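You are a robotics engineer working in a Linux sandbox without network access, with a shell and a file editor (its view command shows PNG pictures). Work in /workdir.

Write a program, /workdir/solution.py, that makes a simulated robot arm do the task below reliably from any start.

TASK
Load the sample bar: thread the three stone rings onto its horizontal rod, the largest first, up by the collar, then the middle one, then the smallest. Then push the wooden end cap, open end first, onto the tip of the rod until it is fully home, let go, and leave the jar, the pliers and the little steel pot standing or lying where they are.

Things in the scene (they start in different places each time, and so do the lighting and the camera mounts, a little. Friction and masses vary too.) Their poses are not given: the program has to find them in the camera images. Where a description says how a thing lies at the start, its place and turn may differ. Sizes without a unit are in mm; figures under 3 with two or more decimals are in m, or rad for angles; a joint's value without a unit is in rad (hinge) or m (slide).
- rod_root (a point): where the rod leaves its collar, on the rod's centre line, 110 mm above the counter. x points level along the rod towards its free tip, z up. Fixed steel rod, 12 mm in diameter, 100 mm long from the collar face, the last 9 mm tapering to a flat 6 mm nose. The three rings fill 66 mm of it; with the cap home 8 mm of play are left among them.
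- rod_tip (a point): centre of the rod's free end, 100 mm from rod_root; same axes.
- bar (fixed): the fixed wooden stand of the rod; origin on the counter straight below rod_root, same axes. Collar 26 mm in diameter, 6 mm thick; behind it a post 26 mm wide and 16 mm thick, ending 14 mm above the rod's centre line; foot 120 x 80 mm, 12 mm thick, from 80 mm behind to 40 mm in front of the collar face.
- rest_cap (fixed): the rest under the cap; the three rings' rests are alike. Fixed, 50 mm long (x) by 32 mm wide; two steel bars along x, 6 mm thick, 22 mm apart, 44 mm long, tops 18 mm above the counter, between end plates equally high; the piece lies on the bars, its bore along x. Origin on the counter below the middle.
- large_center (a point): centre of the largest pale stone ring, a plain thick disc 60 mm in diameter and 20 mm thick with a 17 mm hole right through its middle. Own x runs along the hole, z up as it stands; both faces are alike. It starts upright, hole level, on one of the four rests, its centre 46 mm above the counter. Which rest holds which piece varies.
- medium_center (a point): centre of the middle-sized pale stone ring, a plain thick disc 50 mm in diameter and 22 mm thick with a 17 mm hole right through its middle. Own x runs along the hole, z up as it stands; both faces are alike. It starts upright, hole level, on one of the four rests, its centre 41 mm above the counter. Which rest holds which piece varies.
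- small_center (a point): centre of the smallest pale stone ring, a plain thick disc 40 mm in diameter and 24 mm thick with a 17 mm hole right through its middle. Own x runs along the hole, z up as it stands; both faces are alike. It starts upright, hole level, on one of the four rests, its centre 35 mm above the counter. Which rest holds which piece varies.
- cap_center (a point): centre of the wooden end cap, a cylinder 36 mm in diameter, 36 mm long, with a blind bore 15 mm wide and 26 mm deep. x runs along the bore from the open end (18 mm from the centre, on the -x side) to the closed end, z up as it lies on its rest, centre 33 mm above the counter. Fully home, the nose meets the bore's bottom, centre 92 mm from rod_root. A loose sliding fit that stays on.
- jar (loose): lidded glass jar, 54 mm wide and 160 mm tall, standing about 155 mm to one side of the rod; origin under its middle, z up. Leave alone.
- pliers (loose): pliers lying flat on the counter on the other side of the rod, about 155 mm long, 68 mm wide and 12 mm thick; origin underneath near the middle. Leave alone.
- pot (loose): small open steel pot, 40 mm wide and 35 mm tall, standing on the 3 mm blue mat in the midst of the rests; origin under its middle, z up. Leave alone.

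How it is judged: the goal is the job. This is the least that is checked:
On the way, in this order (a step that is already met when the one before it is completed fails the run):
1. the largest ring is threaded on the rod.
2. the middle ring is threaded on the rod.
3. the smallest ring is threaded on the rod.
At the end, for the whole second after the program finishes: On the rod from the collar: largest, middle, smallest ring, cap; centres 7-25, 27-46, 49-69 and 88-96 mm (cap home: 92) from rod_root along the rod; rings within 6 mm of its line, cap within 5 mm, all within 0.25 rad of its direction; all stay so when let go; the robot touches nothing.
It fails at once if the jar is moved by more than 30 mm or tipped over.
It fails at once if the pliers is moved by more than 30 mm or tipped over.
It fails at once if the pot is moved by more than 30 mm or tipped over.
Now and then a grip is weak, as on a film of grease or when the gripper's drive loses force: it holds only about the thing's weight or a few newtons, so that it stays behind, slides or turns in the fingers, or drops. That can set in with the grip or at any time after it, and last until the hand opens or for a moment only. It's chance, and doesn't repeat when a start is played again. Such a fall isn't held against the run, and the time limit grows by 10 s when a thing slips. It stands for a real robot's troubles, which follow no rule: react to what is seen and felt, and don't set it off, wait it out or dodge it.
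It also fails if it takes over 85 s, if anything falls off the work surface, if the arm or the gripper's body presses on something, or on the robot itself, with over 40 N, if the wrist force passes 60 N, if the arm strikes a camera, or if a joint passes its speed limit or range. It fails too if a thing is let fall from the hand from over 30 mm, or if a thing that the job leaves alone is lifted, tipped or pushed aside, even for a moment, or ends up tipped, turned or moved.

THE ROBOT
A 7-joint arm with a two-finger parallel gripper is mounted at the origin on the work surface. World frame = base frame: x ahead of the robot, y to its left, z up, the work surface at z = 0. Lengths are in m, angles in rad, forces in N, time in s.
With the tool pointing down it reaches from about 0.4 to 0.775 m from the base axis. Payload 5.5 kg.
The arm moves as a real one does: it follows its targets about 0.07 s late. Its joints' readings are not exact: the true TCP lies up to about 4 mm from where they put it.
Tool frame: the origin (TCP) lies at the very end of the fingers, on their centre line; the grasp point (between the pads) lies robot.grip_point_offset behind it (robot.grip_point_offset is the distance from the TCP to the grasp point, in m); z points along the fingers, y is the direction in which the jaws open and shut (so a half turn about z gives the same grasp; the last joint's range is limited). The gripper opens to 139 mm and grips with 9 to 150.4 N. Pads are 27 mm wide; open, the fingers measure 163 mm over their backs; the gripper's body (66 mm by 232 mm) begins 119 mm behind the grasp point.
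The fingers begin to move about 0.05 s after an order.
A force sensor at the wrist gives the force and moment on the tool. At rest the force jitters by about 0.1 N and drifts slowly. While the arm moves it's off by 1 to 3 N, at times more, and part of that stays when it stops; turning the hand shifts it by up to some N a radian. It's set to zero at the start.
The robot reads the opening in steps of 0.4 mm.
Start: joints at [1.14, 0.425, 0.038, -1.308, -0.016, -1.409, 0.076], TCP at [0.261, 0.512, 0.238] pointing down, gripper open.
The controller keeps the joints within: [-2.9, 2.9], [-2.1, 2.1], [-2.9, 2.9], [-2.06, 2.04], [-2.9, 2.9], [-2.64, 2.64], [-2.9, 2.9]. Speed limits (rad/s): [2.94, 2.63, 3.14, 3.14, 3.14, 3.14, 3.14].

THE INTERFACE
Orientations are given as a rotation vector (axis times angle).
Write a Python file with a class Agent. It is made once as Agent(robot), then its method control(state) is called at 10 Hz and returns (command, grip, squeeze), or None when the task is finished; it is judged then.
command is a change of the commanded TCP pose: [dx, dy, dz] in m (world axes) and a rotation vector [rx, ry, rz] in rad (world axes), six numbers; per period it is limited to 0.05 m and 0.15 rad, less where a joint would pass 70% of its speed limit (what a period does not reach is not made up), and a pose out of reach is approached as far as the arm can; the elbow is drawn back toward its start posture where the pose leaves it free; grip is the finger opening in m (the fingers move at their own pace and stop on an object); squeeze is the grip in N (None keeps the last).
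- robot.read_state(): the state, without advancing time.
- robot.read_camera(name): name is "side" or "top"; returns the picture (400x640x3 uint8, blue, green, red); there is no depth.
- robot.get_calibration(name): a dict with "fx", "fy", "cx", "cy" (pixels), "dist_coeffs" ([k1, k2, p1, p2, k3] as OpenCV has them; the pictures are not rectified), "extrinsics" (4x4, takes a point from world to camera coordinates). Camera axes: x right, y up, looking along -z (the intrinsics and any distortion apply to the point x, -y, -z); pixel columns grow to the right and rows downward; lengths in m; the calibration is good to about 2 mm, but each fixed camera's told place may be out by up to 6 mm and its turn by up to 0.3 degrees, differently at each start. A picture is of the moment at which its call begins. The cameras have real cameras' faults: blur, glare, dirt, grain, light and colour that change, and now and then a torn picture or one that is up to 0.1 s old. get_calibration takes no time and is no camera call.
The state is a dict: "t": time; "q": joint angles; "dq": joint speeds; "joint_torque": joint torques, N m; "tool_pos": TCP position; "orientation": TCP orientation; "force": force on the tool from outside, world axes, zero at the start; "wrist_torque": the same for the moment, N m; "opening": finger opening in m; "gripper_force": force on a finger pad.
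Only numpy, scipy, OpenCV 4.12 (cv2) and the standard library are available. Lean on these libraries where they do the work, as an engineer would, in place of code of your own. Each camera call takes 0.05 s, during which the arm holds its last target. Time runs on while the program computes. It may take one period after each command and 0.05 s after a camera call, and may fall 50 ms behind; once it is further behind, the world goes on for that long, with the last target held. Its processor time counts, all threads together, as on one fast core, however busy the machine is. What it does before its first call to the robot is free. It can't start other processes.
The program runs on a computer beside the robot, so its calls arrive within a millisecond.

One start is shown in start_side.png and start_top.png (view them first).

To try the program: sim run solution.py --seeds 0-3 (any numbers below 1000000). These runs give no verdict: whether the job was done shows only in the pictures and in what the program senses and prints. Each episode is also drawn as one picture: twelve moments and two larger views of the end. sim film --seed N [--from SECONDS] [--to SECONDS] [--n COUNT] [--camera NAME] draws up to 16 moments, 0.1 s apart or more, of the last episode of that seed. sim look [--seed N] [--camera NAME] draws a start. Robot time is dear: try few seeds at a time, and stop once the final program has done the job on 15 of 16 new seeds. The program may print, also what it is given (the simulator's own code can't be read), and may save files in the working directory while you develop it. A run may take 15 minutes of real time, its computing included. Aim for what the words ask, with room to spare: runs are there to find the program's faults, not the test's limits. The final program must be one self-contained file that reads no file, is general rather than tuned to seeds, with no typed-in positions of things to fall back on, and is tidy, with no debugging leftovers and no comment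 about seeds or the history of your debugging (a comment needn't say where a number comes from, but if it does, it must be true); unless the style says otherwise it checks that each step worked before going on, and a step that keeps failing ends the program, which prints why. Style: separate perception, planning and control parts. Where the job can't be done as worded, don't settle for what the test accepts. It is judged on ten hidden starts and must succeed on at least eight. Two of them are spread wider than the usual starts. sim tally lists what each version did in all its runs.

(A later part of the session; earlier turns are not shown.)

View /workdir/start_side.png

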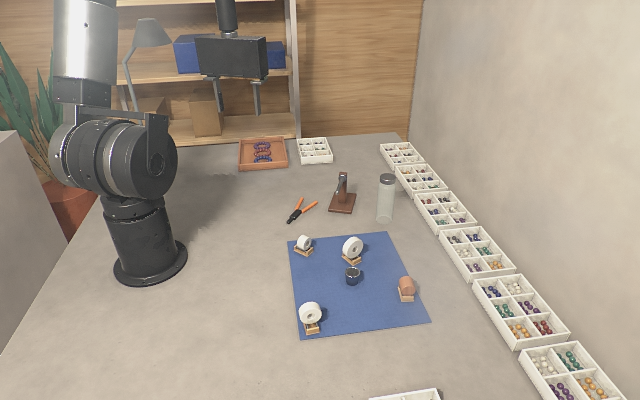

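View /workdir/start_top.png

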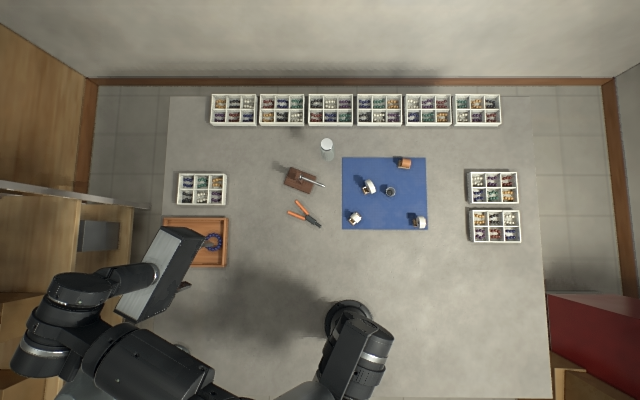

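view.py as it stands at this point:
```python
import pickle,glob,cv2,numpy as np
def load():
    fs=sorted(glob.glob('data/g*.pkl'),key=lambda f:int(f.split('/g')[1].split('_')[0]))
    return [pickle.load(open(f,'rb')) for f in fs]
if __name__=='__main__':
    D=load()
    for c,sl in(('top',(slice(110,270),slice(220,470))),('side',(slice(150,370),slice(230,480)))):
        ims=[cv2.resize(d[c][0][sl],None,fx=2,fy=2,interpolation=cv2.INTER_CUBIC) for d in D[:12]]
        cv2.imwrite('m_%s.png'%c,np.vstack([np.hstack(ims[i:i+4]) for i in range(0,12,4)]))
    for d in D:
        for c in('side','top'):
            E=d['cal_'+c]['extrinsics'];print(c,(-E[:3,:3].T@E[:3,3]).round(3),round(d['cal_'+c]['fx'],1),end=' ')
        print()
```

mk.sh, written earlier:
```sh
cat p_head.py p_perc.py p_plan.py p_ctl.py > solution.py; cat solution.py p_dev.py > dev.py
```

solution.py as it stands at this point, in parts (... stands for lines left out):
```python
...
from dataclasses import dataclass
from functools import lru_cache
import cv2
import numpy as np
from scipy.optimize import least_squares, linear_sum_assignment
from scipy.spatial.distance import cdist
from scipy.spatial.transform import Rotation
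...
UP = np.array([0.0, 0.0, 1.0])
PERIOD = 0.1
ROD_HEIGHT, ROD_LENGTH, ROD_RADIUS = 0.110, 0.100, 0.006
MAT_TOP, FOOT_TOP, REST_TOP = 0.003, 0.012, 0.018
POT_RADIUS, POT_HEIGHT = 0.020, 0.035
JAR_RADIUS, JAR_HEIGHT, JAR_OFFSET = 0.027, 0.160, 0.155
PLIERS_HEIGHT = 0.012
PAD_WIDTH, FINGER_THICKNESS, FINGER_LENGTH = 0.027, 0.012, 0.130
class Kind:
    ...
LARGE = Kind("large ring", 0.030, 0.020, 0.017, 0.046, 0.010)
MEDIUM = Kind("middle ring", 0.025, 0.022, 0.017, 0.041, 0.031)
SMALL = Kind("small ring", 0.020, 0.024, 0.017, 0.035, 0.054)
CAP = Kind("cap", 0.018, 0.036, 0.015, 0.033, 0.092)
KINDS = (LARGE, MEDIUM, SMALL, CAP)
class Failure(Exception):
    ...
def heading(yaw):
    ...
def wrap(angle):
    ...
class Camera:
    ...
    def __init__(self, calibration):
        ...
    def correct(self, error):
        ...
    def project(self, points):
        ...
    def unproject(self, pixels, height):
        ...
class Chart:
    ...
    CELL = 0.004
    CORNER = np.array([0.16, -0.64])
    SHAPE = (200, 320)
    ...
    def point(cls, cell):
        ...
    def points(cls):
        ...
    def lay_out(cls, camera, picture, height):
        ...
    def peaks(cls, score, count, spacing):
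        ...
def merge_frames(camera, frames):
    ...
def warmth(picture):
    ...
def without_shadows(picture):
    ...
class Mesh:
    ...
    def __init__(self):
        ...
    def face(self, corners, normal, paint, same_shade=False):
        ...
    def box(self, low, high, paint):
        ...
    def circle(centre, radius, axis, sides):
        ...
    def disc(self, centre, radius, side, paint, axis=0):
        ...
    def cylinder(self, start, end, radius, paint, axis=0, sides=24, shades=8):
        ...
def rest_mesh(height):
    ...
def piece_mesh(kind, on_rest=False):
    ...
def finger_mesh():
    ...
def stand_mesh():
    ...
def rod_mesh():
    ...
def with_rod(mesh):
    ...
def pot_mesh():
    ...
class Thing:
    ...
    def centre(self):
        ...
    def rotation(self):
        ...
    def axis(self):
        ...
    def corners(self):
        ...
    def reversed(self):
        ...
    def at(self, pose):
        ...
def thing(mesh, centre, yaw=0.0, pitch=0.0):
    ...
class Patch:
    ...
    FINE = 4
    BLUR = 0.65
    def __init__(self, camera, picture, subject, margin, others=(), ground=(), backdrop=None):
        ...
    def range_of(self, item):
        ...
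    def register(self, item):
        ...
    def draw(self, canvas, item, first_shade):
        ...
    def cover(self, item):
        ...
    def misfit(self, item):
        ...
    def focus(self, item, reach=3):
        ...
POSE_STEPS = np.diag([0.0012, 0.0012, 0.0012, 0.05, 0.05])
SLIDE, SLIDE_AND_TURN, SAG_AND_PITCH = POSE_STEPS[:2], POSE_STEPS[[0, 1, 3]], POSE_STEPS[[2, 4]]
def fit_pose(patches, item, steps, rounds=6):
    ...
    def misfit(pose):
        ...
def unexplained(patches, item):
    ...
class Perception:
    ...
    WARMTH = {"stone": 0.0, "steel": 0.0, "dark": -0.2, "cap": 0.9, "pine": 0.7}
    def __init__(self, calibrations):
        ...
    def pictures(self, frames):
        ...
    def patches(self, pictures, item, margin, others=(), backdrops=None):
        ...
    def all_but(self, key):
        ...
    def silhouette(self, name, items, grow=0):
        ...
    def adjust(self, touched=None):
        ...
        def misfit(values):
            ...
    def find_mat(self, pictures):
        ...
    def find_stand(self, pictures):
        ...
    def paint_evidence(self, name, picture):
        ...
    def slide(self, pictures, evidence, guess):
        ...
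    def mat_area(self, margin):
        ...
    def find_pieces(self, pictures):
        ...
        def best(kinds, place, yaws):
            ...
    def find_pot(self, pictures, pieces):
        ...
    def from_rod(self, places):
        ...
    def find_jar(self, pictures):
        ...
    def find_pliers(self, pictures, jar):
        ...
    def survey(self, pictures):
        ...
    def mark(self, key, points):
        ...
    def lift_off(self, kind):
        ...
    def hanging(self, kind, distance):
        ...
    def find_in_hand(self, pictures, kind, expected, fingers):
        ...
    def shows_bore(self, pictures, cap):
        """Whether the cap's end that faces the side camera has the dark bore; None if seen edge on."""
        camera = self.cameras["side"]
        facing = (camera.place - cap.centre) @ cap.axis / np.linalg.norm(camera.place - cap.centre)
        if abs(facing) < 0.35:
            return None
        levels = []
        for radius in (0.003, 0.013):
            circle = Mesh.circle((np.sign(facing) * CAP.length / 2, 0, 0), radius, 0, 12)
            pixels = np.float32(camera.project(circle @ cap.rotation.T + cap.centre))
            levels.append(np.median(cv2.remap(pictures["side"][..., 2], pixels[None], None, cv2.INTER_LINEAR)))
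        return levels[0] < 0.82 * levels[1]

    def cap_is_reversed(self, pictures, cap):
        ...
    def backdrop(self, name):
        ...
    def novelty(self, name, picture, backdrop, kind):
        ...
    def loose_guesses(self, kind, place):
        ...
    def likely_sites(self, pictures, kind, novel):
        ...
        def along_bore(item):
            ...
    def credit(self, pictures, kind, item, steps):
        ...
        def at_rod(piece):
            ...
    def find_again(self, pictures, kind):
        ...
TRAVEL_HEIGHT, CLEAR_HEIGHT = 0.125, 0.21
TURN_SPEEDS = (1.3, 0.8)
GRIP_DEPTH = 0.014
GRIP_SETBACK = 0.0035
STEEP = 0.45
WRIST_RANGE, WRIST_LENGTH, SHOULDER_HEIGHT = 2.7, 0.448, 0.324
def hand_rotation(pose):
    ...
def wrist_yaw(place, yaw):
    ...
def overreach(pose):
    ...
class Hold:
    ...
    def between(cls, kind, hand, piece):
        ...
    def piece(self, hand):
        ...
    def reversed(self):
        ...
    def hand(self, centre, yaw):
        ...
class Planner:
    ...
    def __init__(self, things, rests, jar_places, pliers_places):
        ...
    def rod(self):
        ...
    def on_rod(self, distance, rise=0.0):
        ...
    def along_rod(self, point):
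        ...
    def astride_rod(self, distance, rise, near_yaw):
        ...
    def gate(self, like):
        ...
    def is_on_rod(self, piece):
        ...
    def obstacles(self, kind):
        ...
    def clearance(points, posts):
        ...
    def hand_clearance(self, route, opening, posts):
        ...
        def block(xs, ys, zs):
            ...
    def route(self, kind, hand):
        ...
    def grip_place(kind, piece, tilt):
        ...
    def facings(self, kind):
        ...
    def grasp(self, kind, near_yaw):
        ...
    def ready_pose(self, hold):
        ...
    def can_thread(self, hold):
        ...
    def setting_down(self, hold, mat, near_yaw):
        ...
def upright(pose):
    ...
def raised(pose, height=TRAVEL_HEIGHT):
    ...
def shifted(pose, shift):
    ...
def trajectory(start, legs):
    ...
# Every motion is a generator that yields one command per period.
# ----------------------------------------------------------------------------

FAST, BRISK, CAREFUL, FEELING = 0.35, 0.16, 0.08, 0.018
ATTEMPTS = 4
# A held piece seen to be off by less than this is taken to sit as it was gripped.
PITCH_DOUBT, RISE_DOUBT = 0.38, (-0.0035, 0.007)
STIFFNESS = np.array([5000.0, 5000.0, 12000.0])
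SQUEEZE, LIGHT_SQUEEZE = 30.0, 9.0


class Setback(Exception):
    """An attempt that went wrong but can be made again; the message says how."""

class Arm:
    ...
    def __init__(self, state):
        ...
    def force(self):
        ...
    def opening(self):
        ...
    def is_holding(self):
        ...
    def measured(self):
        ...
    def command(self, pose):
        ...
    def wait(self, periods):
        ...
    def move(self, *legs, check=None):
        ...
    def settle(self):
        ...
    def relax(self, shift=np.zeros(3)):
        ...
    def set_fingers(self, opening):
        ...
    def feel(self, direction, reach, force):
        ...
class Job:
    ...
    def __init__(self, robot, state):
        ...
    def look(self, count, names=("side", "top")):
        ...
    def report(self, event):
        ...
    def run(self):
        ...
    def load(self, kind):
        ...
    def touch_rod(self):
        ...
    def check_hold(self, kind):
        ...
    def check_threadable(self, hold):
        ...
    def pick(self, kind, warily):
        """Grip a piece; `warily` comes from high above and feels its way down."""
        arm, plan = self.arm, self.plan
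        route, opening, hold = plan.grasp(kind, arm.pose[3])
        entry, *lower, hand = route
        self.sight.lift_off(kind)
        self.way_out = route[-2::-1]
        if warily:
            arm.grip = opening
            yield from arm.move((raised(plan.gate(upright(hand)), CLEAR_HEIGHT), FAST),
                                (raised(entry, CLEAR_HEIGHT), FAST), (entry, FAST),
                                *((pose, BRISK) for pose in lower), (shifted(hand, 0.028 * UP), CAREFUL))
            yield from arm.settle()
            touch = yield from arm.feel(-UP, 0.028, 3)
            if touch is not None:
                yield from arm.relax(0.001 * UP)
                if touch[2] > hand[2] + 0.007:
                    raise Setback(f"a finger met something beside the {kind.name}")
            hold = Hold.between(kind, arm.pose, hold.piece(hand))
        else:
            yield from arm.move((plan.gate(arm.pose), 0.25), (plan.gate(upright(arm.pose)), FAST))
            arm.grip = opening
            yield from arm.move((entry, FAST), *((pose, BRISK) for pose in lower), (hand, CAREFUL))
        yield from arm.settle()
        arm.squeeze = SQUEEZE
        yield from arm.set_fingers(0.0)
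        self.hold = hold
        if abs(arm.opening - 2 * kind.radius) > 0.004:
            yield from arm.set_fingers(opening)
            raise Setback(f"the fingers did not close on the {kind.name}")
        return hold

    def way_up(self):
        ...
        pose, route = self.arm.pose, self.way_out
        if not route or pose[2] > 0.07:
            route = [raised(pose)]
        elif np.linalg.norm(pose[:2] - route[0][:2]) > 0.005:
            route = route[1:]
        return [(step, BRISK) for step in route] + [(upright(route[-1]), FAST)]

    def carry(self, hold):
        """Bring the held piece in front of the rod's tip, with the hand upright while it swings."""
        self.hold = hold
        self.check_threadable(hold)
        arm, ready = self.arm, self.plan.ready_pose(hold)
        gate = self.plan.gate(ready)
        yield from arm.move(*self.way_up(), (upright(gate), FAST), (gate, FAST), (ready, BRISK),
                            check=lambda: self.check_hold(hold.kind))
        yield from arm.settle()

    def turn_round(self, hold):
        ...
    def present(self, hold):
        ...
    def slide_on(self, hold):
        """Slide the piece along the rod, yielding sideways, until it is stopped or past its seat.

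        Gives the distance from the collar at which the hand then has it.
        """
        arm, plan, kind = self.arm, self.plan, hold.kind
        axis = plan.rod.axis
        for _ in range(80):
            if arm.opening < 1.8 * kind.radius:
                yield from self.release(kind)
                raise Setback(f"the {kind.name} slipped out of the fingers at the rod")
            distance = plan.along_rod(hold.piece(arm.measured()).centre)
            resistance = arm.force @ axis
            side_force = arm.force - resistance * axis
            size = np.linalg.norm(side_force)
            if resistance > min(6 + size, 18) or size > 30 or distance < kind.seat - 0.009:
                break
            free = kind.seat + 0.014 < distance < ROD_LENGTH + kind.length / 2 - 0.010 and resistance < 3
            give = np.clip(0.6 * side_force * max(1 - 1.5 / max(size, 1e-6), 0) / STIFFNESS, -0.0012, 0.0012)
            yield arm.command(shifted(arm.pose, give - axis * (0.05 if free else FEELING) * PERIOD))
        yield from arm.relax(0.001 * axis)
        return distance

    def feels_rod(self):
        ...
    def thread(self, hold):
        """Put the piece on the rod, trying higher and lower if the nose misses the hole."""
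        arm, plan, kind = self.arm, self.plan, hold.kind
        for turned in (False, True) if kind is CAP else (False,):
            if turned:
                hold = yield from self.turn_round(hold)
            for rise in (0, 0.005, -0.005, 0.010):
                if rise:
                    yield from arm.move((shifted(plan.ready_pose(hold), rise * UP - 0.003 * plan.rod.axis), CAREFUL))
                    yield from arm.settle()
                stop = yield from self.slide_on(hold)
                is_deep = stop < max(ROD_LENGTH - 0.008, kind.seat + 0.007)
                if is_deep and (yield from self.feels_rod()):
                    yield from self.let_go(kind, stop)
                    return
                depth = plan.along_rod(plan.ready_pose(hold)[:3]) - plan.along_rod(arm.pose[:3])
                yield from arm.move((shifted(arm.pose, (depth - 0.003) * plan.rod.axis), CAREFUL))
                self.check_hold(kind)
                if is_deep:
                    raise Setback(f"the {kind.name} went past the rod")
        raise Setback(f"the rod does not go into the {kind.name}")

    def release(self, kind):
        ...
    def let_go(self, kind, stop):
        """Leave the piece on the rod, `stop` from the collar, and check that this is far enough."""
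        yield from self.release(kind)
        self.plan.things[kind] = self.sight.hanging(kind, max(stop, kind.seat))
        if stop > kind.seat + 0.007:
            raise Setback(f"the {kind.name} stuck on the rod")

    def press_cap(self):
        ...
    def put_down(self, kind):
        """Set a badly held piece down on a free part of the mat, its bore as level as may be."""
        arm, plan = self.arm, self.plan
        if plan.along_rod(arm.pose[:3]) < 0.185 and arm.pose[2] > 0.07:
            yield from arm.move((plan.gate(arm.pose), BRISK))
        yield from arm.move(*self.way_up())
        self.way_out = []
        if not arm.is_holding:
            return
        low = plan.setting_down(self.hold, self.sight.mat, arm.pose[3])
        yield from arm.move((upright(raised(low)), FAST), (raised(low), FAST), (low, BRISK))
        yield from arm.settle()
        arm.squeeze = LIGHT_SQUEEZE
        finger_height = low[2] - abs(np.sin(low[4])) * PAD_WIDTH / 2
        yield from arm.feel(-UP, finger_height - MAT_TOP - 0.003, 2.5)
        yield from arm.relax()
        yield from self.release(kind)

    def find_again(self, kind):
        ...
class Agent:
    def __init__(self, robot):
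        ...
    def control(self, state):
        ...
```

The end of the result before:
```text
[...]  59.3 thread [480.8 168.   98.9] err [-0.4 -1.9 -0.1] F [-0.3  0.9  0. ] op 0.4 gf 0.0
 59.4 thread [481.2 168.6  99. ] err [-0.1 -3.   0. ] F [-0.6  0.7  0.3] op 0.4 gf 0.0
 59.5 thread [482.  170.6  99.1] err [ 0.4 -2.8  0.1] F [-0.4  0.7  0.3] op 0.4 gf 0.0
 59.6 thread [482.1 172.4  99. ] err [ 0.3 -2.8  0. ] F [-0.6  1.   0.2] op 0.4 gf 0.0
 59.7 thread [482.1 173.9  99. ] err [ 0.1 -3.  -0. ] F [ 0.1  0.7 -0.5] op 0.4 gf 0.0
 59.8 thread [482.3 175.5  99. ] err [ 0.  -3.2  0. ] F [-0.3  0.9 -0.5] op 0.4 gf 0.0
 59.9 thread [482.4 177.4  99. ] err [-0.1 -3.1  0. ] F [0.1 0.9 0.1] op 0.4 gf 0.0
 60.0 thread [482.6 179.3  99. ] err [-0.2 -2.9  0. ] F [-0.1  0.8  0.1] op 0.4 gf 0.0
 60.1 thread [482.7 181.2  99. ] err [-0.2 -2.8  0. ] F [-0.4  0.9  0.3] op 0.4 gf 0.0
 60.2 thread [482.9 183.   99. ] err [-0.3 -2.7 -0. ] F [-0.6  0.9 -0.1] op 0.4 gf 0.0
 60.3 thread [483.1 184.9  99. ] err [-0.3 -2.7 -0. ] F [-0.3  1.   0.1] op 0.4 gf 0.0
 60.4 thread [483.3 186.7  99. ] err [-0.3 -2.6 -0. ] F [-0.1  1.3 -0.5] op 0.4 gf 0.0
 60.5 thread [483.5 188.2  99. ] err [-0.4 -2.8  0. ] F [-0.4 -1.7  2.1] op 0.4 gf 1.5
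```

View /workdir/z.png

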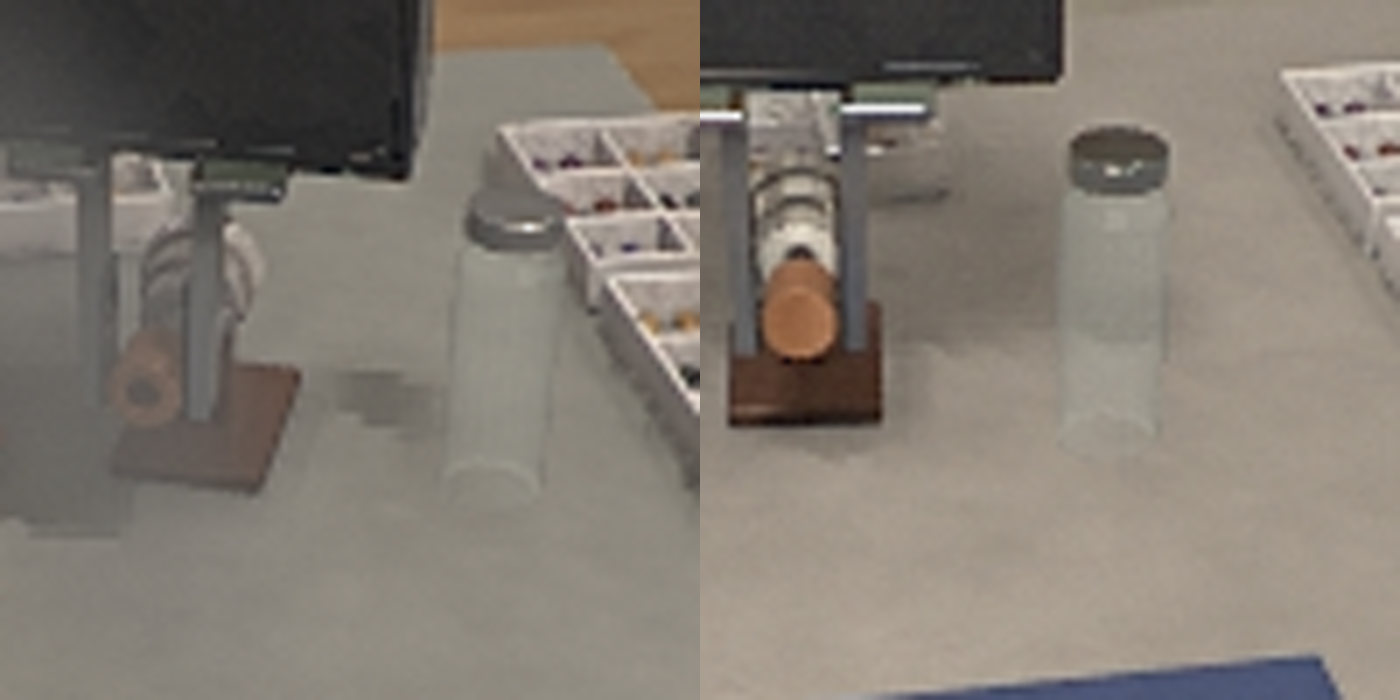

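```bash
cd /workdir; sed -i 's/levels\[0\] < 0.82 \* levels\[1\]/levels[0] < 0.89 * levels[1]/' p_perc.py
python3 - <<'E'
s=open('/workdir/p_ctl.py').read()
s=s.replace("kind.seat + 0.007","kind.seat + SEAT_DOUBT").replace("kind.seat - 0.009","kind.seat - SEAT_DOUBT")
s=s.replace("STIFFNESS = np","# How far a piece's place along its bore, between the pads, may be from where it is thought to be.\nSEAT_DOUBT = 0.009\nSTIFFNESS = np")
open('/workdir/p_ctl.py','w').write(s)
E
sh mk.sh; python3 -m pyflakes solution.py 2>&1 | head; awk 'length>120' solution.py; grep -n -i -E "dbg|seed|note\(|open\(" solution.py; for n in $(grep -oP "^\s*def \K\w+|^[A-Z_]+(?= =)" solution.py); do c=$(grep -c "\b$n\b" solution.py); [ $c -lt 2 ] && echo unused $n; done; sed -n '/^def overreach/,/^def trajectory/p' solution.py | head -330; sim run solution.py --seeds 200-207
```

```text
solution.py:877:9: local variable 'rod' is assigned to but never used
def overreach(pose):
    """How far the wrist would be outside the elbow's comfortable range; negative inside it."""
    wrist = pose[:3] + hand_rotation(pose).apply(WRIST_LENGTH * UP)
    span = np.linalg.norm(wrist - SHOULDER_HEIGHT * UP)
    return max(0.43 - span, span - 0.81)


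@dataclass(frozen=True)
class Hold:
    """How a piece sits in the hand: its centre from the TCP and its axes, in the hand's axes."""
    kind: Kind
    offset: np.ndarray
    turn: Rotation

    @classmethod
    def between(cls, kind, hand, piece):
        back = hand_rotation(hand).inv()
        return cls(kind, back.apply(piece.centre - hand[:3]), back * Rotation.from_matrix(piece.rotation))

    def piece(self, hand):
        rotation = hand_rotation(hand)
        x, y, z = (rotation * self.turn).as_matrix().T
        return thing(piece_mesh(self.kind), hand[:3] + rotation.apply(self.offset),
                     np.arctan2(-y[0], y[1]), np.arctan2(-x[2], z[2]))

    def reversed(self):
        """The same hold with the piece's two ends exchanged."""
        return Hold(self.kind, self.offset, self.turn * Rotation.from_euler("Z", np.pi))

    def hand(self, centre, yaw):
        """The hand pose that puts the piece at `centre` with its bore level, along `yaw`."""
        rotation = Rotation.from_euler("Z", yaw) * self.turn.inv()
        hand_yaw, tilt, _ = rotation.as_euler("ZYX")
        return np.r_[centre - rotation.apply(self.offset), wrist_yaw(centre, hand_yaw)[0], tilt]


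class Planner:
    """Grasps and paths for the scene that perception keeps."""

    def __init__(self, things, rests, jar_places, pliers_places):
        self.things, self.rests = things, rests
        self.jar_places, self.pliers_places = jar_places, pliers_places

    @property
    def rod(self):
        return self.things["stand"]

    def on_rod(self, distance, rise=0.0):
        return self.rod.centre + distance * self.rod.axis + rise * UP

    def along_rod(self, point):
        return (point - self.rod.centre) @ self.rod.axis

    def astride_rod(self, distance, rise, near_yaw):
        """The upright hand pose with its jaws across the rod, turned least from `near_yaw`."""
        place = self.on_rod(distance, rise)
        options = [wrist_yaw(place, self.rod.pose[3] + half) for half in (0, np.pi)]
        yaw, _ = min(options, key=lambda o: abs(o[0] - near_yaw) + 10 * (o[1] > WRIST_RANGE))
        return np.r_[place, yaw, 0]

    def gate(self, like):
        """A pose ahead of the rod from which it is reached without passing the jar."""
        return np.r_[self.on_rod(0.185)[:2], TRAVEL_HEIGHT, like[3:]]

    def is_on_rod(self, piece):
        distance = self.along_rod(piece.centre)
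        return 0 < distance < ROD_LENGTH + 0.01 and np.linalg.norm(piece.centre - self.on_rod(distance)) < 0.008

    def obstacles(self, kind):
        """All that the hand must miss on its way to a piece, as posts: x, y, radius, bottom, top."""
        rod, across = self.rod, np.cross(UP, self.rod.axis)
        posts = [(self.things["pot"].centre, POT_RADIUS, 0, MAT_TOP + POT_HEIGHT)]
        posts += [(place, JAR_RADIUS + 0.005, 0, JAR_HEIGHT) for place in self.jar_places]
        posts += [(place, 0.007, 0, PLIERS_HEIGHT) for place in self.pliers_places]
        for other in set(KINDS) - {kind}:
            centre = self.things[other].centre
            posts.append((centre, other.radius, centre[2] - other.radius, centre[2] + other.radius))
        rests = [*self.rests.values(), *(self.things[k] for k in KINDS if k not in self.rests)]
        posts += [(rest.centre + x * rest.axis, 0.018, 0, REST_TOP) for rest in rests for x in (-0.012, 0.012)]
        posts += [(self.on_rod(-0.012), 0.015, 0, ROD_HEIGHT + 0.014)]
        posts += [(self.on_rod(d), ROD_RADIUS, ROD_HEIGHT - ROD_RADIUS, ROD_HEIGHT + ROD_RADIUS)
                  for d in np.arange(0.004, ROD_LENGTH, 0.01)]
        posts += [(self.on_rod(d) + y * across, 0.022, 0, FOOT_TOP)
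                  for d in (-0.06, -0.02, 0.02) for y in (-0.02, 0.02)]
        return np.array([(*centre[:2], *sizes) for centre, *sizes in posts])

    @staticmethod
    def clearance(points, posts):
        """The least gap between points and posts."""
        beside = cdist(points[:, :2], posts[:, :2]) - posts[:, 2]
        return np.maximum.reduce([beside, posts[:, 3] - points[:, 2:], points[:, 2:] - posts[:, 4]]).min()

    def hand_clearance(self, route, opening, posts):
        """How near the fingers and the gripper's body come to a post along hand poses `route`."""
        def block(xs, ys, zs):
            return np.stack(np.meshgrid(xs, ys, zs), -1).reshape(-1, 3)

        back = opening / 2 + FINGER_THICKNESS
        points = hand_rotation(route[-1]).apply(np.vstack([
            block(np.linspace(-0.5, 0.5, 3) * PAD_WIDTH, (-back, back), np.linspace(0, FINGER_LENGTH, 10)),
            block((-0.033, 0.033), np.linspace(-0.116, 0.116, 9), FINGER_LENGTH + np.linspace(0, 0.09, 3))]))
        places = np.vstack([np.linspace(a[:3], b[:3], 5) for a, b in zip(route, route[1:])])
        return self.clearance((places[:, None] + points).reshape(-1, 3), posts)

    def route(self, kind, hand):
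        """The hand's way in to a grip: down from above, or in from ahead to a piece under the rod."""
        above = shifted(hand, (kind.radius + 0.02) * UP)
        along, across, _ = (hand[:3] - self.rod.centre) @ self.rod.rotation
        if hand[2] < 0.05 and -0.04 < along < ROD_LENGTH + 0.05 and abs(across) < kind.radius + 0.035:
            above = shifted(hand, 0.033 * UP)
            ahead = shifted(above, (ROD_LENGTH + 0.06 - along) * self.rod.axis)
            return [raised(ahead), ahead, above, hand]
        return [raised(above), above, hand]

    @staticmethod
    def grip_place(kind, piece, tilt):
        """Where the TCP goes for a grip across the rim, with the hand at the piece's yaw."""
        x, _, z = hand_rotation([0, 0, 0, piece.pose[3], tilt]).as_matrix().T
        if abs(piece.pose[4]) < STEEP:
            floor = REST_TOP + 0.003 if piece.centre[2] > kind.radius + 0.008 else MAT_TOP + 0.004
            depth = np.clip(piece.centre[2] - floor - abs(x[2]) * PAD_WIDTH / 2, 0.008, GRIP_DEPTH)
            return piece.centre + GRIP_SETBACK * piece.axis - depth * z
        # The pads' lowest corners go just above the piece's lower face.
        lower_end = np.sign(piece.pose[4]) * (kind.length / 2 - 0.004) * piece.axis
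        return piece.centre + lower_end - np.sign(tilt) * PAD_WIDTH / 2 * x

    def facings(self, kind):
        """The yaws and pitches that describe a piece equally well as it lies."""
        piece = self.things[kind]
        yaw, pitch = np.arctan2(*piece.axis[1::-1]), -np.arcsin(np.clip(piece.axis[2], -1, 1))
        if abs(pitch) > 1.45:
            pitch = np.pi / 2 * (np.sign(pitch) if kind is CAP else -1)
            return [(yaw, pitch) for yaw in np.arange(0, 2 * np.pi, np.pi / 12)]
        if kind is CAP or self.is_on_rod(piece):
            return [(yaw, pitch)]
        return [facing for facing in ((yaw, pitch), (yaw + np.pi, -pitch)) if facing[1] < 0.3]

    def grasp(self, kind, near_yaw):
        """The best route and opening for taking a piece as it lies, and the hold that results.

        A piece whose bore is steep is taken with the hand tilted by about half of
        the slope, and threaded with the hand tilted the other way.
        """
        piece, posts, options = self.things[kind], self.obstacles(kind), []
        on_rod = self.is_on_rod(piece)
        for yaw, pitch in self.facings(kind):
            faced = piece.at([*piece.centre, yaw, pitch])
            tilts = [0.55 * pitch] if abs(pitch) >= STEEP else [0] if on_rod else [0, -0.3, 0.3, -0.6, 0.6]
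            for tilt in tilts:
                place = self.grip_place(kind, faced, tilt)
                room = 0.018 if on_rod else self.hand_clearance(
                    self.route(kind, np.r_[place, yaw, tilt]), 2 * kind.radius, posts)
                for half in (0, np.pi):
                    hand_yaw, turn = wrist_yaw(place, yaw + half)
                    end_yaw, end_turn = wrist_yaw(self.on_rod(0.05), self.rod.pose[3] + half)
                    hand = np.r_[place, hand_yaw, tilt * np.cos(half)]
                    cost = abs(hand_yaw - near_yaw) + abs(end_yaw - hand_yaw) + 20 * abs(tilt)
                    cost += 1000 * max(0.016 - room, 0) + 100 * max(max(turn, end_turn) - WRIST_RANGE, 0)
                    cost += 300 * max(overreach(hand) + (0.03 if tilt else -0.02), 0)
                    if abs(pitch) >= STEEP:
                        cost += 20 * max(abs(turn - np.pi / 2) - 0.5, 0)
                    hold = Hold.between(kind, hand, faced)
                    if room > 0.002 and overreach(hand) < 0.04:
                        options.append((cost + (0 if self.can_thread(hold) else 8), hand, room, hold))
        if not options:
            raise Failure(f"the {kind.name} lies out of reach or too close to something else to be gripped")
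        _, hand, room, hold = min(options, key=lambda option: option[0])
        opening = 2 * (kind.radius + np.clip(room / 2, 0.003, 0.009))
        return self.route(kind, hand), opening, hold

    def ready_pose(self, hold):
        """The hand pose that has the held piece lined up just short of the rod's tip."""
        return hold.hand(self.on_rod(ROD_LENGTH + hold.kind.length / 2 + 0.008), self.rod.pose[3])

    def can_thread(self, hold):
        """Whether the arm can take the piece home as it is held, with the fingers clear of the rings."""
        home = hold.hand(self.on_rod(hold.kind.seat), self.rod.pose[3])
        lean = hand_rotation(home).apply(UP) @ self.rod.axis
        in_reach = abs(lean) < 0.1 or max(overreach(home), overreach(self.ready_pose(hold))) < 0
        return in_reach and (-0.7 if hold.kind is CAP else -0.45) < lean < 0.75

    def setting_down(self, hold, mat, near_yaw):
        """A hand pose just above the roomiest part of the mat, with the held piece's bore level."""
        posts, corners = self.obstacles(hold.kind), mat.corners()
        options = []
        for a, b in np.ndindex(5, 5):
            spot = corners[0] + np.array([a + 1, b + 1]) / 6 @ (corners[[1, 3]] - corners[0])
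            for side in (-1, 1):
                hand = hold.hand(spot + hold.kind.radius * UP, np.arctan2(spot[1], spot[0]) + side * np.pi / 2)
                hand[4] = np.clip(hand[4], -0.75, 0.75)
                room = self.hand_clearance([raised(hand), hand], 2 * hold.kind.radius + 0.018, posts)
                room = min(room, self.clearance(spot[None], posts) - hold.kind.radius)
                effort = 10 * max(overreach(hand) + 0.02, 0) + 0.002 * abs(hand[3] - near_yaw)
                options.append((min(room, 0.04) - effort, hand))
        return shifted(max(options, key=lambda option: option[0])[1], 0.018 * UP)


def upright(pose):
    return np.r_[pose[:4], 0]


def raised(pose, height=TRAVEL_HEIGHT):
    return np.r_[pose[:2], max(pose[2], height), pose[3:]]


def shifted(pose, shift):
    return pose + np.r_[shift, 0, 0]


def trajectory(start, legs):
seed 200: ran (50.53 s, 1.93 s of it while the program computed)
  peaks (forces smoothed over 0.04 s; joint_speed as a share of its limit): {'wrist_N': 15.34, 'joint_speed': 0.3}
  printed:
    Done: the three rings were felt to be on the rod, and the cap to be home.
seed 201: ran (48.38 s, 1.88 s of it while the program computed)
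  peaks (forces smoothed over 0.04 s; joint_speed as a share of its limit): {'wrist_N': 21.0, 'joint_speed': 0.49}
  printed:
    Done: the three rings were felt to be on the rod, and the cap to be home.
seed 202: ran (47.05 s, 1.75 s of it while the program computed)
  peaks (forces smoothed over 0.04 s; joint_speed as a share of its limit): {'wrist_N': 17.58, 'joint_speed': 0.41}
  printed:
    Done: the three rings were felt to be on the rod, and the cap to be home.
seed 203: ran (48.21 s, 1.71 s of it while the program computed)
  peaks (forces smoothed over 0.04 s; joint_speed as a share of its limit): {'wrist_N': 14.49, 'joint_speed': 0.54}
  printed:
    Done: the three rings were felt to be on the rod, and the cap to be home.
seed 204: ran (49.85 s, 1.65 s of it while the program computed)
  peaks (forces smoothed over 0.04 s; joint_speed as a share of its limit): {'wrist_N': 23.68, 'joint_speed': 0.31}
  printed:
    Done: the three rings were felt to be on the rod, and the cap to be home.
seed 205: ran (48.32 s, 1.72 s of it while the program computed)
  peaks (forces smoothed over 0.04 s; joint_speed as a share of its limit): {'wrist_N': 16.36, 'joint_speed': 0.53}
  printed:
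    Done: the three rings were felt to be on the rod, and the cap to be home.
seed 206: ran (50.2 s, 1.9 s of it while the program computed)
  peaks (forces smoothed over 0.04 s; joint_speed as a share of its limit): {'wrist_N': 18.49, 'joint_speed': 0.48}
  printed:
    Done: the three rings were felt to be on the rod, and the cap to be home.
seed 207: ran (52.26 s, 2.36 s of it while the program computed)
  peaks (forces smoothed over 0.04 s; joint_speed as a share of its limit): {'wrist_N': 23.94, 'joint_speed': 0.46}
  printed:
    Done: the three rings were felt to be on the rod, and the cap to be home.
seed 200 drawn, picture: /workdir/pics/film_72_200.png
seed 201 drawn, picture: /workdir/pics/film_72_201.png
seed 202 drawn, picture: /workdir/pics/film_72_202.png
seed 203 drawn, picture: /workdir/pics/film_72_203.png
seed 204 drawn, picture: /workdir/pics/film_72_204.png
seed 205 drawn, picture: /workdir/pics/film_72_205.png
seed 206 drawn, picture: /workdir/pics/film_72_206.png
seed 207 drawn, picture: /workdir/pics/film_72_207.png
8 run
```

```bash
cd /workdir; python3 - <<'E'
s=open('p_plan.py').read()
s=s.replace("        rod, across = self.rod, np.cross(UP, self.rod.axis)\n","        across = np.cross(UP, self.rod.axis)\n")
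s=s.replace('''        """A pose ahead of the rod from which it is reached without passing the jar."""''','''        """The pose ahead of the rod's tip through which the hand comes and goes."""''')
s=s.replace('''    def is_on_rod(self''','''    def crossing(self, start, end):
        """The poses from `start` on to `end`: straight, or over the top if the jar or the stand is near."""
        tall = [*self.jar_places, self.on_rod(0)[:2], self.on_rod(0.04)[:2]]
        if cdist(np.linspace(start[:2], end[:2], 30), tall).min() > 0.10:
            return [end]
        return [raised(start, CLEAR_HEIGHT), raised(end, CLEAR_HEIGHT), end]

    def is_on_rod(self''')
open('p_plan.py','w').write(s)
s=open('p_ctl.py').read()
s=s.replace('''            yield from arm.move((entry, FAST), *((pose, BRISK) for pose in lower), (hand, CAREFUL))''','''            yield from arm.move(*self.way_across(arm.pose, entry), *((pose, BRISK) for pose in lower), (hand, CAREFUL))''')
s=s.replace('''    def carry(self''','''    def way_across(self, start, end):
        return [(pose, FAST) for pose in self.plan.crossing(start, end)]

    def carry(self''')
s=s.replace('''        gate = self.plan.gate(ready)
        yield from arm.move(*self.way_up(), (upright(gate), FAST), (gate, FAST), (ready, BRISK),
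''','''        gate, up = self.plan.gate(ready), self.way_up()
        yield from arm.move(*up, *self.way_across(up[-1][0], upright(gate)), (gate, FAST), (ready, BRISK),
''')
s=s.replace('''        if plan.along_rod(arm.pose[:3]) < 0.185 and arm.pose[2] > 0.07:
            yield from arm.move((plan.gate(arm.pose), BRISK))
''','''        if np.linalg.norm(arm.pose[:3] - plan.on_rod(ROD_LENGTH)) < 0.06:
            yield from arm.move((plan.gate(arm.pose), BRISK))
''')
s=s.replace("yield from arm.move((upright(raised(low)), FAST), (raised(low), FAST), (low, BRISK))","yield from arm.move(*self.way_across(arm.pose, upright(raised(low))), (raised(low), FAST), (low, BRISK))")
open('p_ctl.py','w').write(s)
E
sh mk.sh; python3 -m pyflakes solution.py; awk 'length>120' solution.py; cat > tx.py <<'E'
exec(open('solution.py').read())
from view import load
from multiprocessing import Pool
D=load()
def one(i):
    d=D[i];cal={c:d['cal_'+c] for c in('side','top')}
    P=Perception(cal);pics=P.pictures({c:d[c] for c in cal});P.survey(pics);J=P.find_jar(pics);pl=Planner(P.things,P.rests,J,P.find_pliers(pics,J[0]))
    m=1;t=0
    for k in KINDS:
        r,o,h=pl.grasp(k,1.5);m=min(m,cdist(np.linspace(r[0][:2],pl.gate(r[0])[:2],30),J).min());t=max(t,abs(r[-1][4]))
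    return i,round(m*1e3),float(t)
with Pool(4) as p: print(sorted(p.map(one,range(40)),key=lambda r:(-r[2],r[1]))[:8])
E
OMP_NUM_THREADS=1 python3 tx.py; sed 's/tall).min() > 0.10/tall).min() > 0.17/' dev.py > dev2.py; echo '{"1":["turn",-0.5]}' > faults.json; sim run dev2.py --seeds 7-7; rm faults.json
```

```text
[(7, 140, 0.0), (25, 156, 0.0), (28, 165, 0.0), (0, 170, 0.0), (26, 173, 0.0), (27, 177, 0.0), (6, 179, 0.0), (11, 180, 0.0)]
seed 7: ran (55.87 s, 1.77 s of it while the program computed)
  peaks (forces smoothed over 0.04 s; joint_speed as a share of its limit): {'wrist_N': 15.72, 'joint_speed': 0.6}
  printed:
      7.8 tip moved [2.2266 4.423  0.    ]
      17.3 stop large ring 0.0082
      18.0 INJECT ['turn', -0.5]
    25.8 s: the middle ring has moved in the fingers.
      30.0 stop middle ring 0.0343
      41.7 stop small ring 0.0527
      51.0 stop cap 0.0912
    Done: the three rings were felt to be on the rod, and the cap to be home.
    log 24
seed 7 drawn, picture: /workdir/pics/film_73_7.png
1 run
```

```bash
cd /workdir; sim run solution.py --seeds 300-307 | grep -v -E "printed:|drawn"
```

```text
seed 300: ran (50.46 s, 1.66 s of it while the program computed)
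  peaks (forces smoothed over 0.04 s; joint_speed as a share of its limit): {'wrist_N': 14.69, 'joint_speed': 0.27}
    Done: the three rings were felt to be on the rod, and the cap to be home.
seed 301: ran (51.12 s, 2.02 s of it while the program computed)
  peaks (forces smoothed over 0.04 s; joint_speed as a share of its limit): {'wrist_N': 12.86, 'joint_speed': 0.44}
    Done: the three rings were felt to be on the rod, and the cap to be home.
seed 302: ran (49.86 s, 1.46 s of it while the program computed)
  peaks (forces smoothed over 0.04 s; joint_speed as a share of its limit): {'wrist_N': 24.68, 'joint_speed': 0.48}
    Done: the three rings were felt to be on the rod, and the cap to be home.
seed 303: ran (48.78 s, 1.68 s of it while the program computed)
  peaks (forces smoothed over 0.04 s; joint_speed as a share of its limit): {'wrist_N': 15.69, 'joint_speed': 0.52}
    Done: the three rings were felt to be on the rod, and the cap to be home.
seed 304: ran (47.66 s, 1.36 s of it while the program computed)
  peaks (forces smoothed over 0.04 s; joint_speed as a share of its limit): {'wrist_N': 21.95, 'joint_speed': 0.37}
    Done: the three rings were felt to be on the rod, and the cap to be home.
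seed 305: ran (46.56 s, 1.56 s of it while the program computed)
  peaks (forces smoothed over 0.04 s; joint_speed as a share of its limit): {'wrist_N': 18.34, 'joint_speed': 0.48}
    Done: the three rings were felt to be on the rod, and the cap to be home.
seed 306: ran (51.17 s, 1.97 s of it while the program computed)
  peaks (forces smoothed over 0.04 s; joint_speed as a share of its limit): {'wrist_N': 11.18, 'joint_speed': 0.43}
    Done: the three rings were felt to be on the rod, and the cap to be home.
seed 307: ran (47.93 s, 1.62 s of it while the program computed)
  peaks (forces smoothed over 0.04 s; joint_speed as a share of its limit): {'wrist_N': 20.74, 'joint_speed': 0.43}
    Done: the three rings were felt to be on the rod, and the cap to be home.
8 run
```

```bash
cd /workdir; sim run solution.py --seeds 308-315 | grep -v -E "printed:|drawn"; sim tally | tail -16; python3 - <<'E'
import cv2,glob,numpy as np
ims=[]
for s in range(300,316):
    im=cv2.imread(glob.glob('/workdir/pics/film_*_%d.png'%s)[0])
    c=cv2.resize(im[800:1060,820:1080],(480,480),interpolation=cv2.INTER_CUBIC);cv2.putText(c,str(s),(5,25),0,.8,(0,255,255),2);ims.append(c)
cv2.imwrite('/workdir/z.png',np.vstack([np.hstack(ims[i:i+4]) for i in range(0,16,4)]))
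E
```

View /workdir/z.png

```text
seed 308: ran (48.38 s, 1.88 s of it while the program computed)
  peaks (forces smoothed over 0.04 s; joint_speed as a share of its limit): {'wrist_N': 12.1, 'joint_speed': 0.46}
    Done: the three rings were felt to be on the rod, and the cap to be home.
seed 309: ran (48.75 s, 1.75 s of it while the program computed)
  peaks (forces smoothed over 0.04 s; joint_speed as a share of its limit): {'wrist_N': 23.67, 'joint_speed': 0.4}
    Done: the three rings were felt to be on the rod, and the cap to be home.
seed 310: ran (49.58 s, 1.68 s of it while the program computed)
  peaks (forces smoothed over 0.04 s; joint_speed as a share of its limit): {'wrist_N': 16.35, 'joint_speed': 0.42}
    Done: the three rings were felt to be on the rod, and the cap to be home.
seed 311: ran (50.2 s, 1.8 s of it while the program computed)
  peaks (forces smoothed over 0.04 s; joint_speed as a share of its limit): {'wrist_N': 19.19, 'joint_speed': 0.38}
    Done: the three rings were felt to be on the rod, and the cap to be home.
seed 312: ran (48.4 s, 1.9 s of it while the program computed)
  peaks (forces smoothed over 0.04 s; joint_speed as a share of its limit): {'wrist_N': 23.3, 'joint_speed': 0.45}
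    Done: the three rings were felt to be on the rod, and the cap to be home.
seed 313: ran (47.17 s, 1.87 s of it while the program computed)
  peaks (forces smoothed over 0.04 s; joint_speed as a share of its limit): {'wrist_N': 18.29, 'joint_speed': 0.39}
    Done: the three rings were felt to be on the rod, and the cap to be home.
seed 314: ran (51.29 s, 2.49 s of it while the program computed)
  peaks (forces smoothed over 0.04 s; joint_speed as a share of its limit): {'wrist_N': 13.65, 'joint_speed': 0.34}
    Done: the three rings were felt to be on the rod, and the cap to be home.
seed 315: ran (50.43 s, 1.62 s of it while the program computed)
  peaks (forces smoothed over 0.04 s; joint_speed as a share of its limit): {'wrist_N': 15.98, 'joint_speed': 0.37}
    Done: the three rings were felt to be on the rod, and the cap to be home.
8 run
versions 1-3: 13 runs
version 4, e1.py: 1 runs, on seeds 3; peak wrist force 25 N, highest fall 0 mm, largest shift of a thing to be left alone 0 mm
version 5, dev.py: 10 runs, on seeds 0-9; peak wrist force 24 N, highest fall 1 mm, largest shift of a thing to be left alone 0 mm
version 6, dev.py: 1 runs, on seeds 10; peak wrist force 29 N, highest fall 2 mm, largest shift of a thing to be left alone 0 mm
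version 7, dev.py: 2 runs, on seeds 10-11; peak wrist force 52 N, highest fall 7 mm, largest shift of a thing to be left alone 0 mm
version 8, dev.py: 2 runs, on seeds 11-12; peak wrist force 53 N, highest fall 92 mm, largest shift of a thing to be left alone 0 mm
version 9, grab.py: 28 runs, on seeds 100-127; peak wrist force 0 N, highest fall 0 mm, largest shift of a thing to be left alone 0 mm
version 10, dev.py: 3 runs, on seeds 12-14; peak wrist force 60 N, highest fall 93 mm, largest shift of a thing to be left alone 0 mm
version 11, dev.py: 2 runs, on seeds 12-13; peak wrist force 24 N, highest fall 87 mm, largest shift of a thing to be left alone 2 mm
version 12, dev.py: 2 runs, on seeds 15-16; peak wrist force 20 N, highest fall 81 mm, largest shift of a thing to be left alone 0 mm
version 13, solution.py: 8 runs, on seeds 200-207; peak wrist force 24 N, highest fall 1 mm, largest shift of a thing to be left alone 0 mm
version 14, dev2.py: 1 runs, on seeds 7; peak wrist force 16 N, highest fall 1 mm, largest shift of a thing to be left alone 0 mm
version 15, solution.py as it stands: 16 runs, on seeds 300-315; peak wrist force 25 N, highest fall 2 mm, largest shift of a thing to be left alone 0 mm
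```

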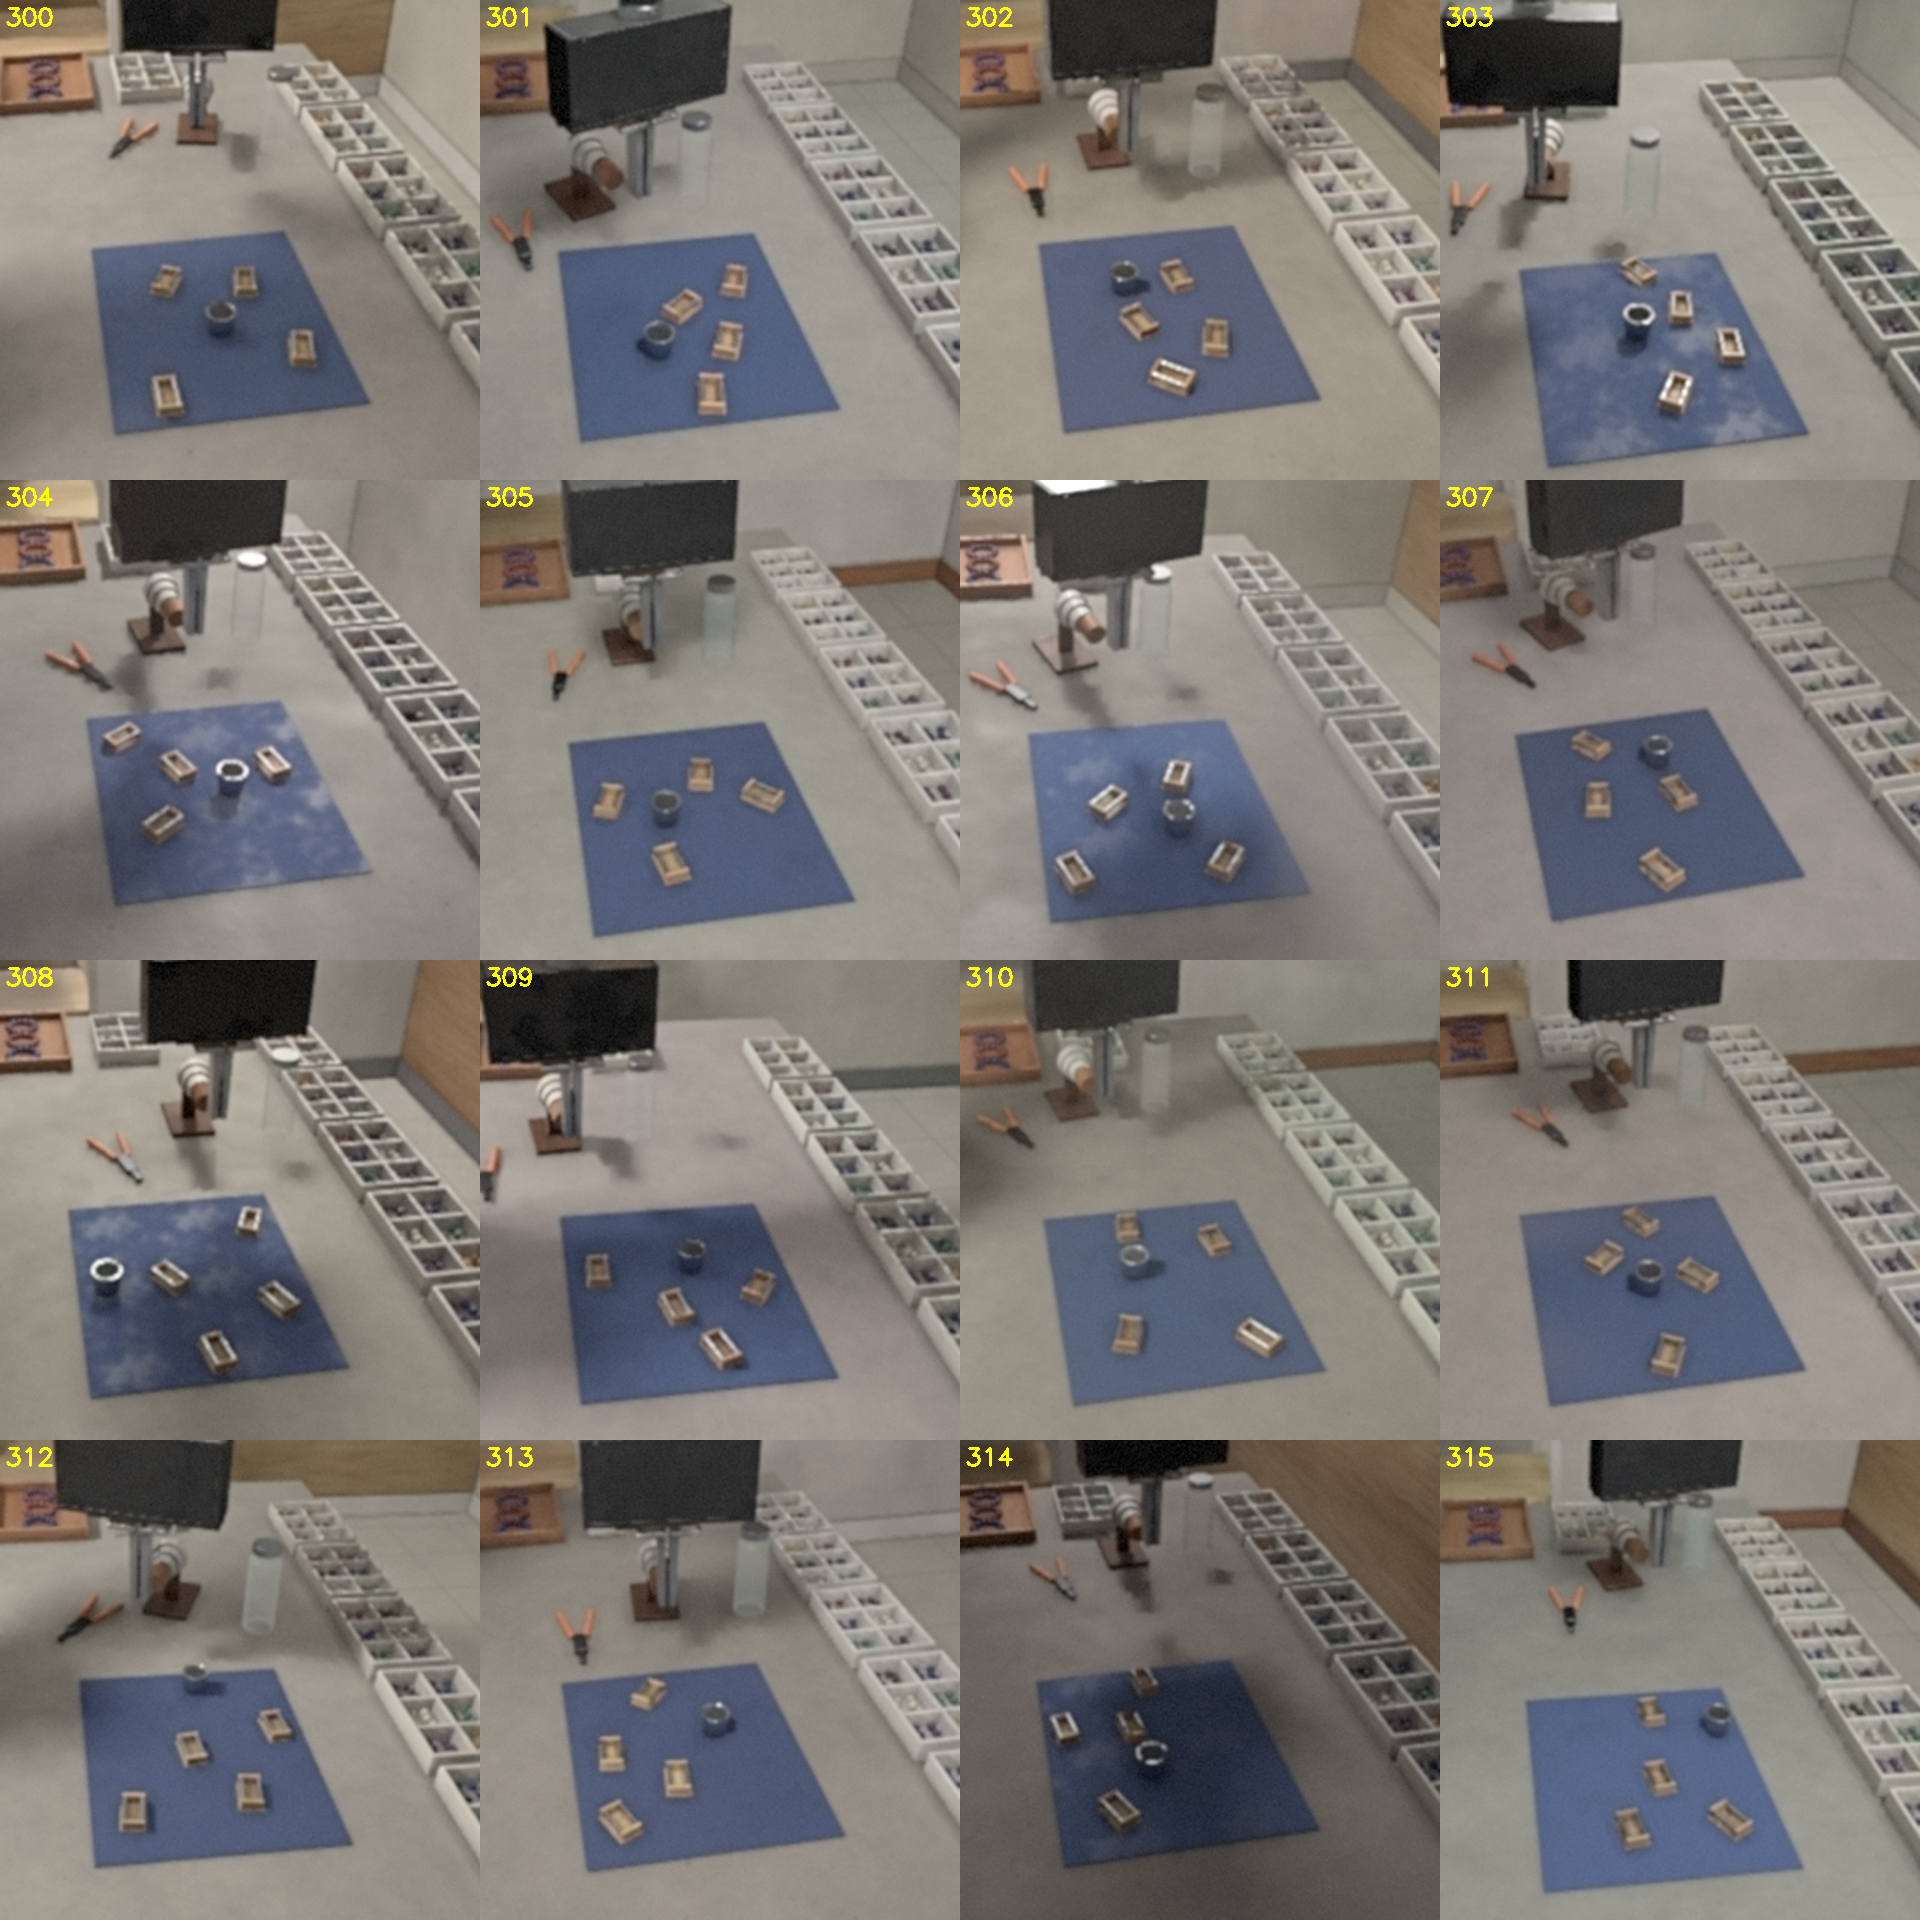

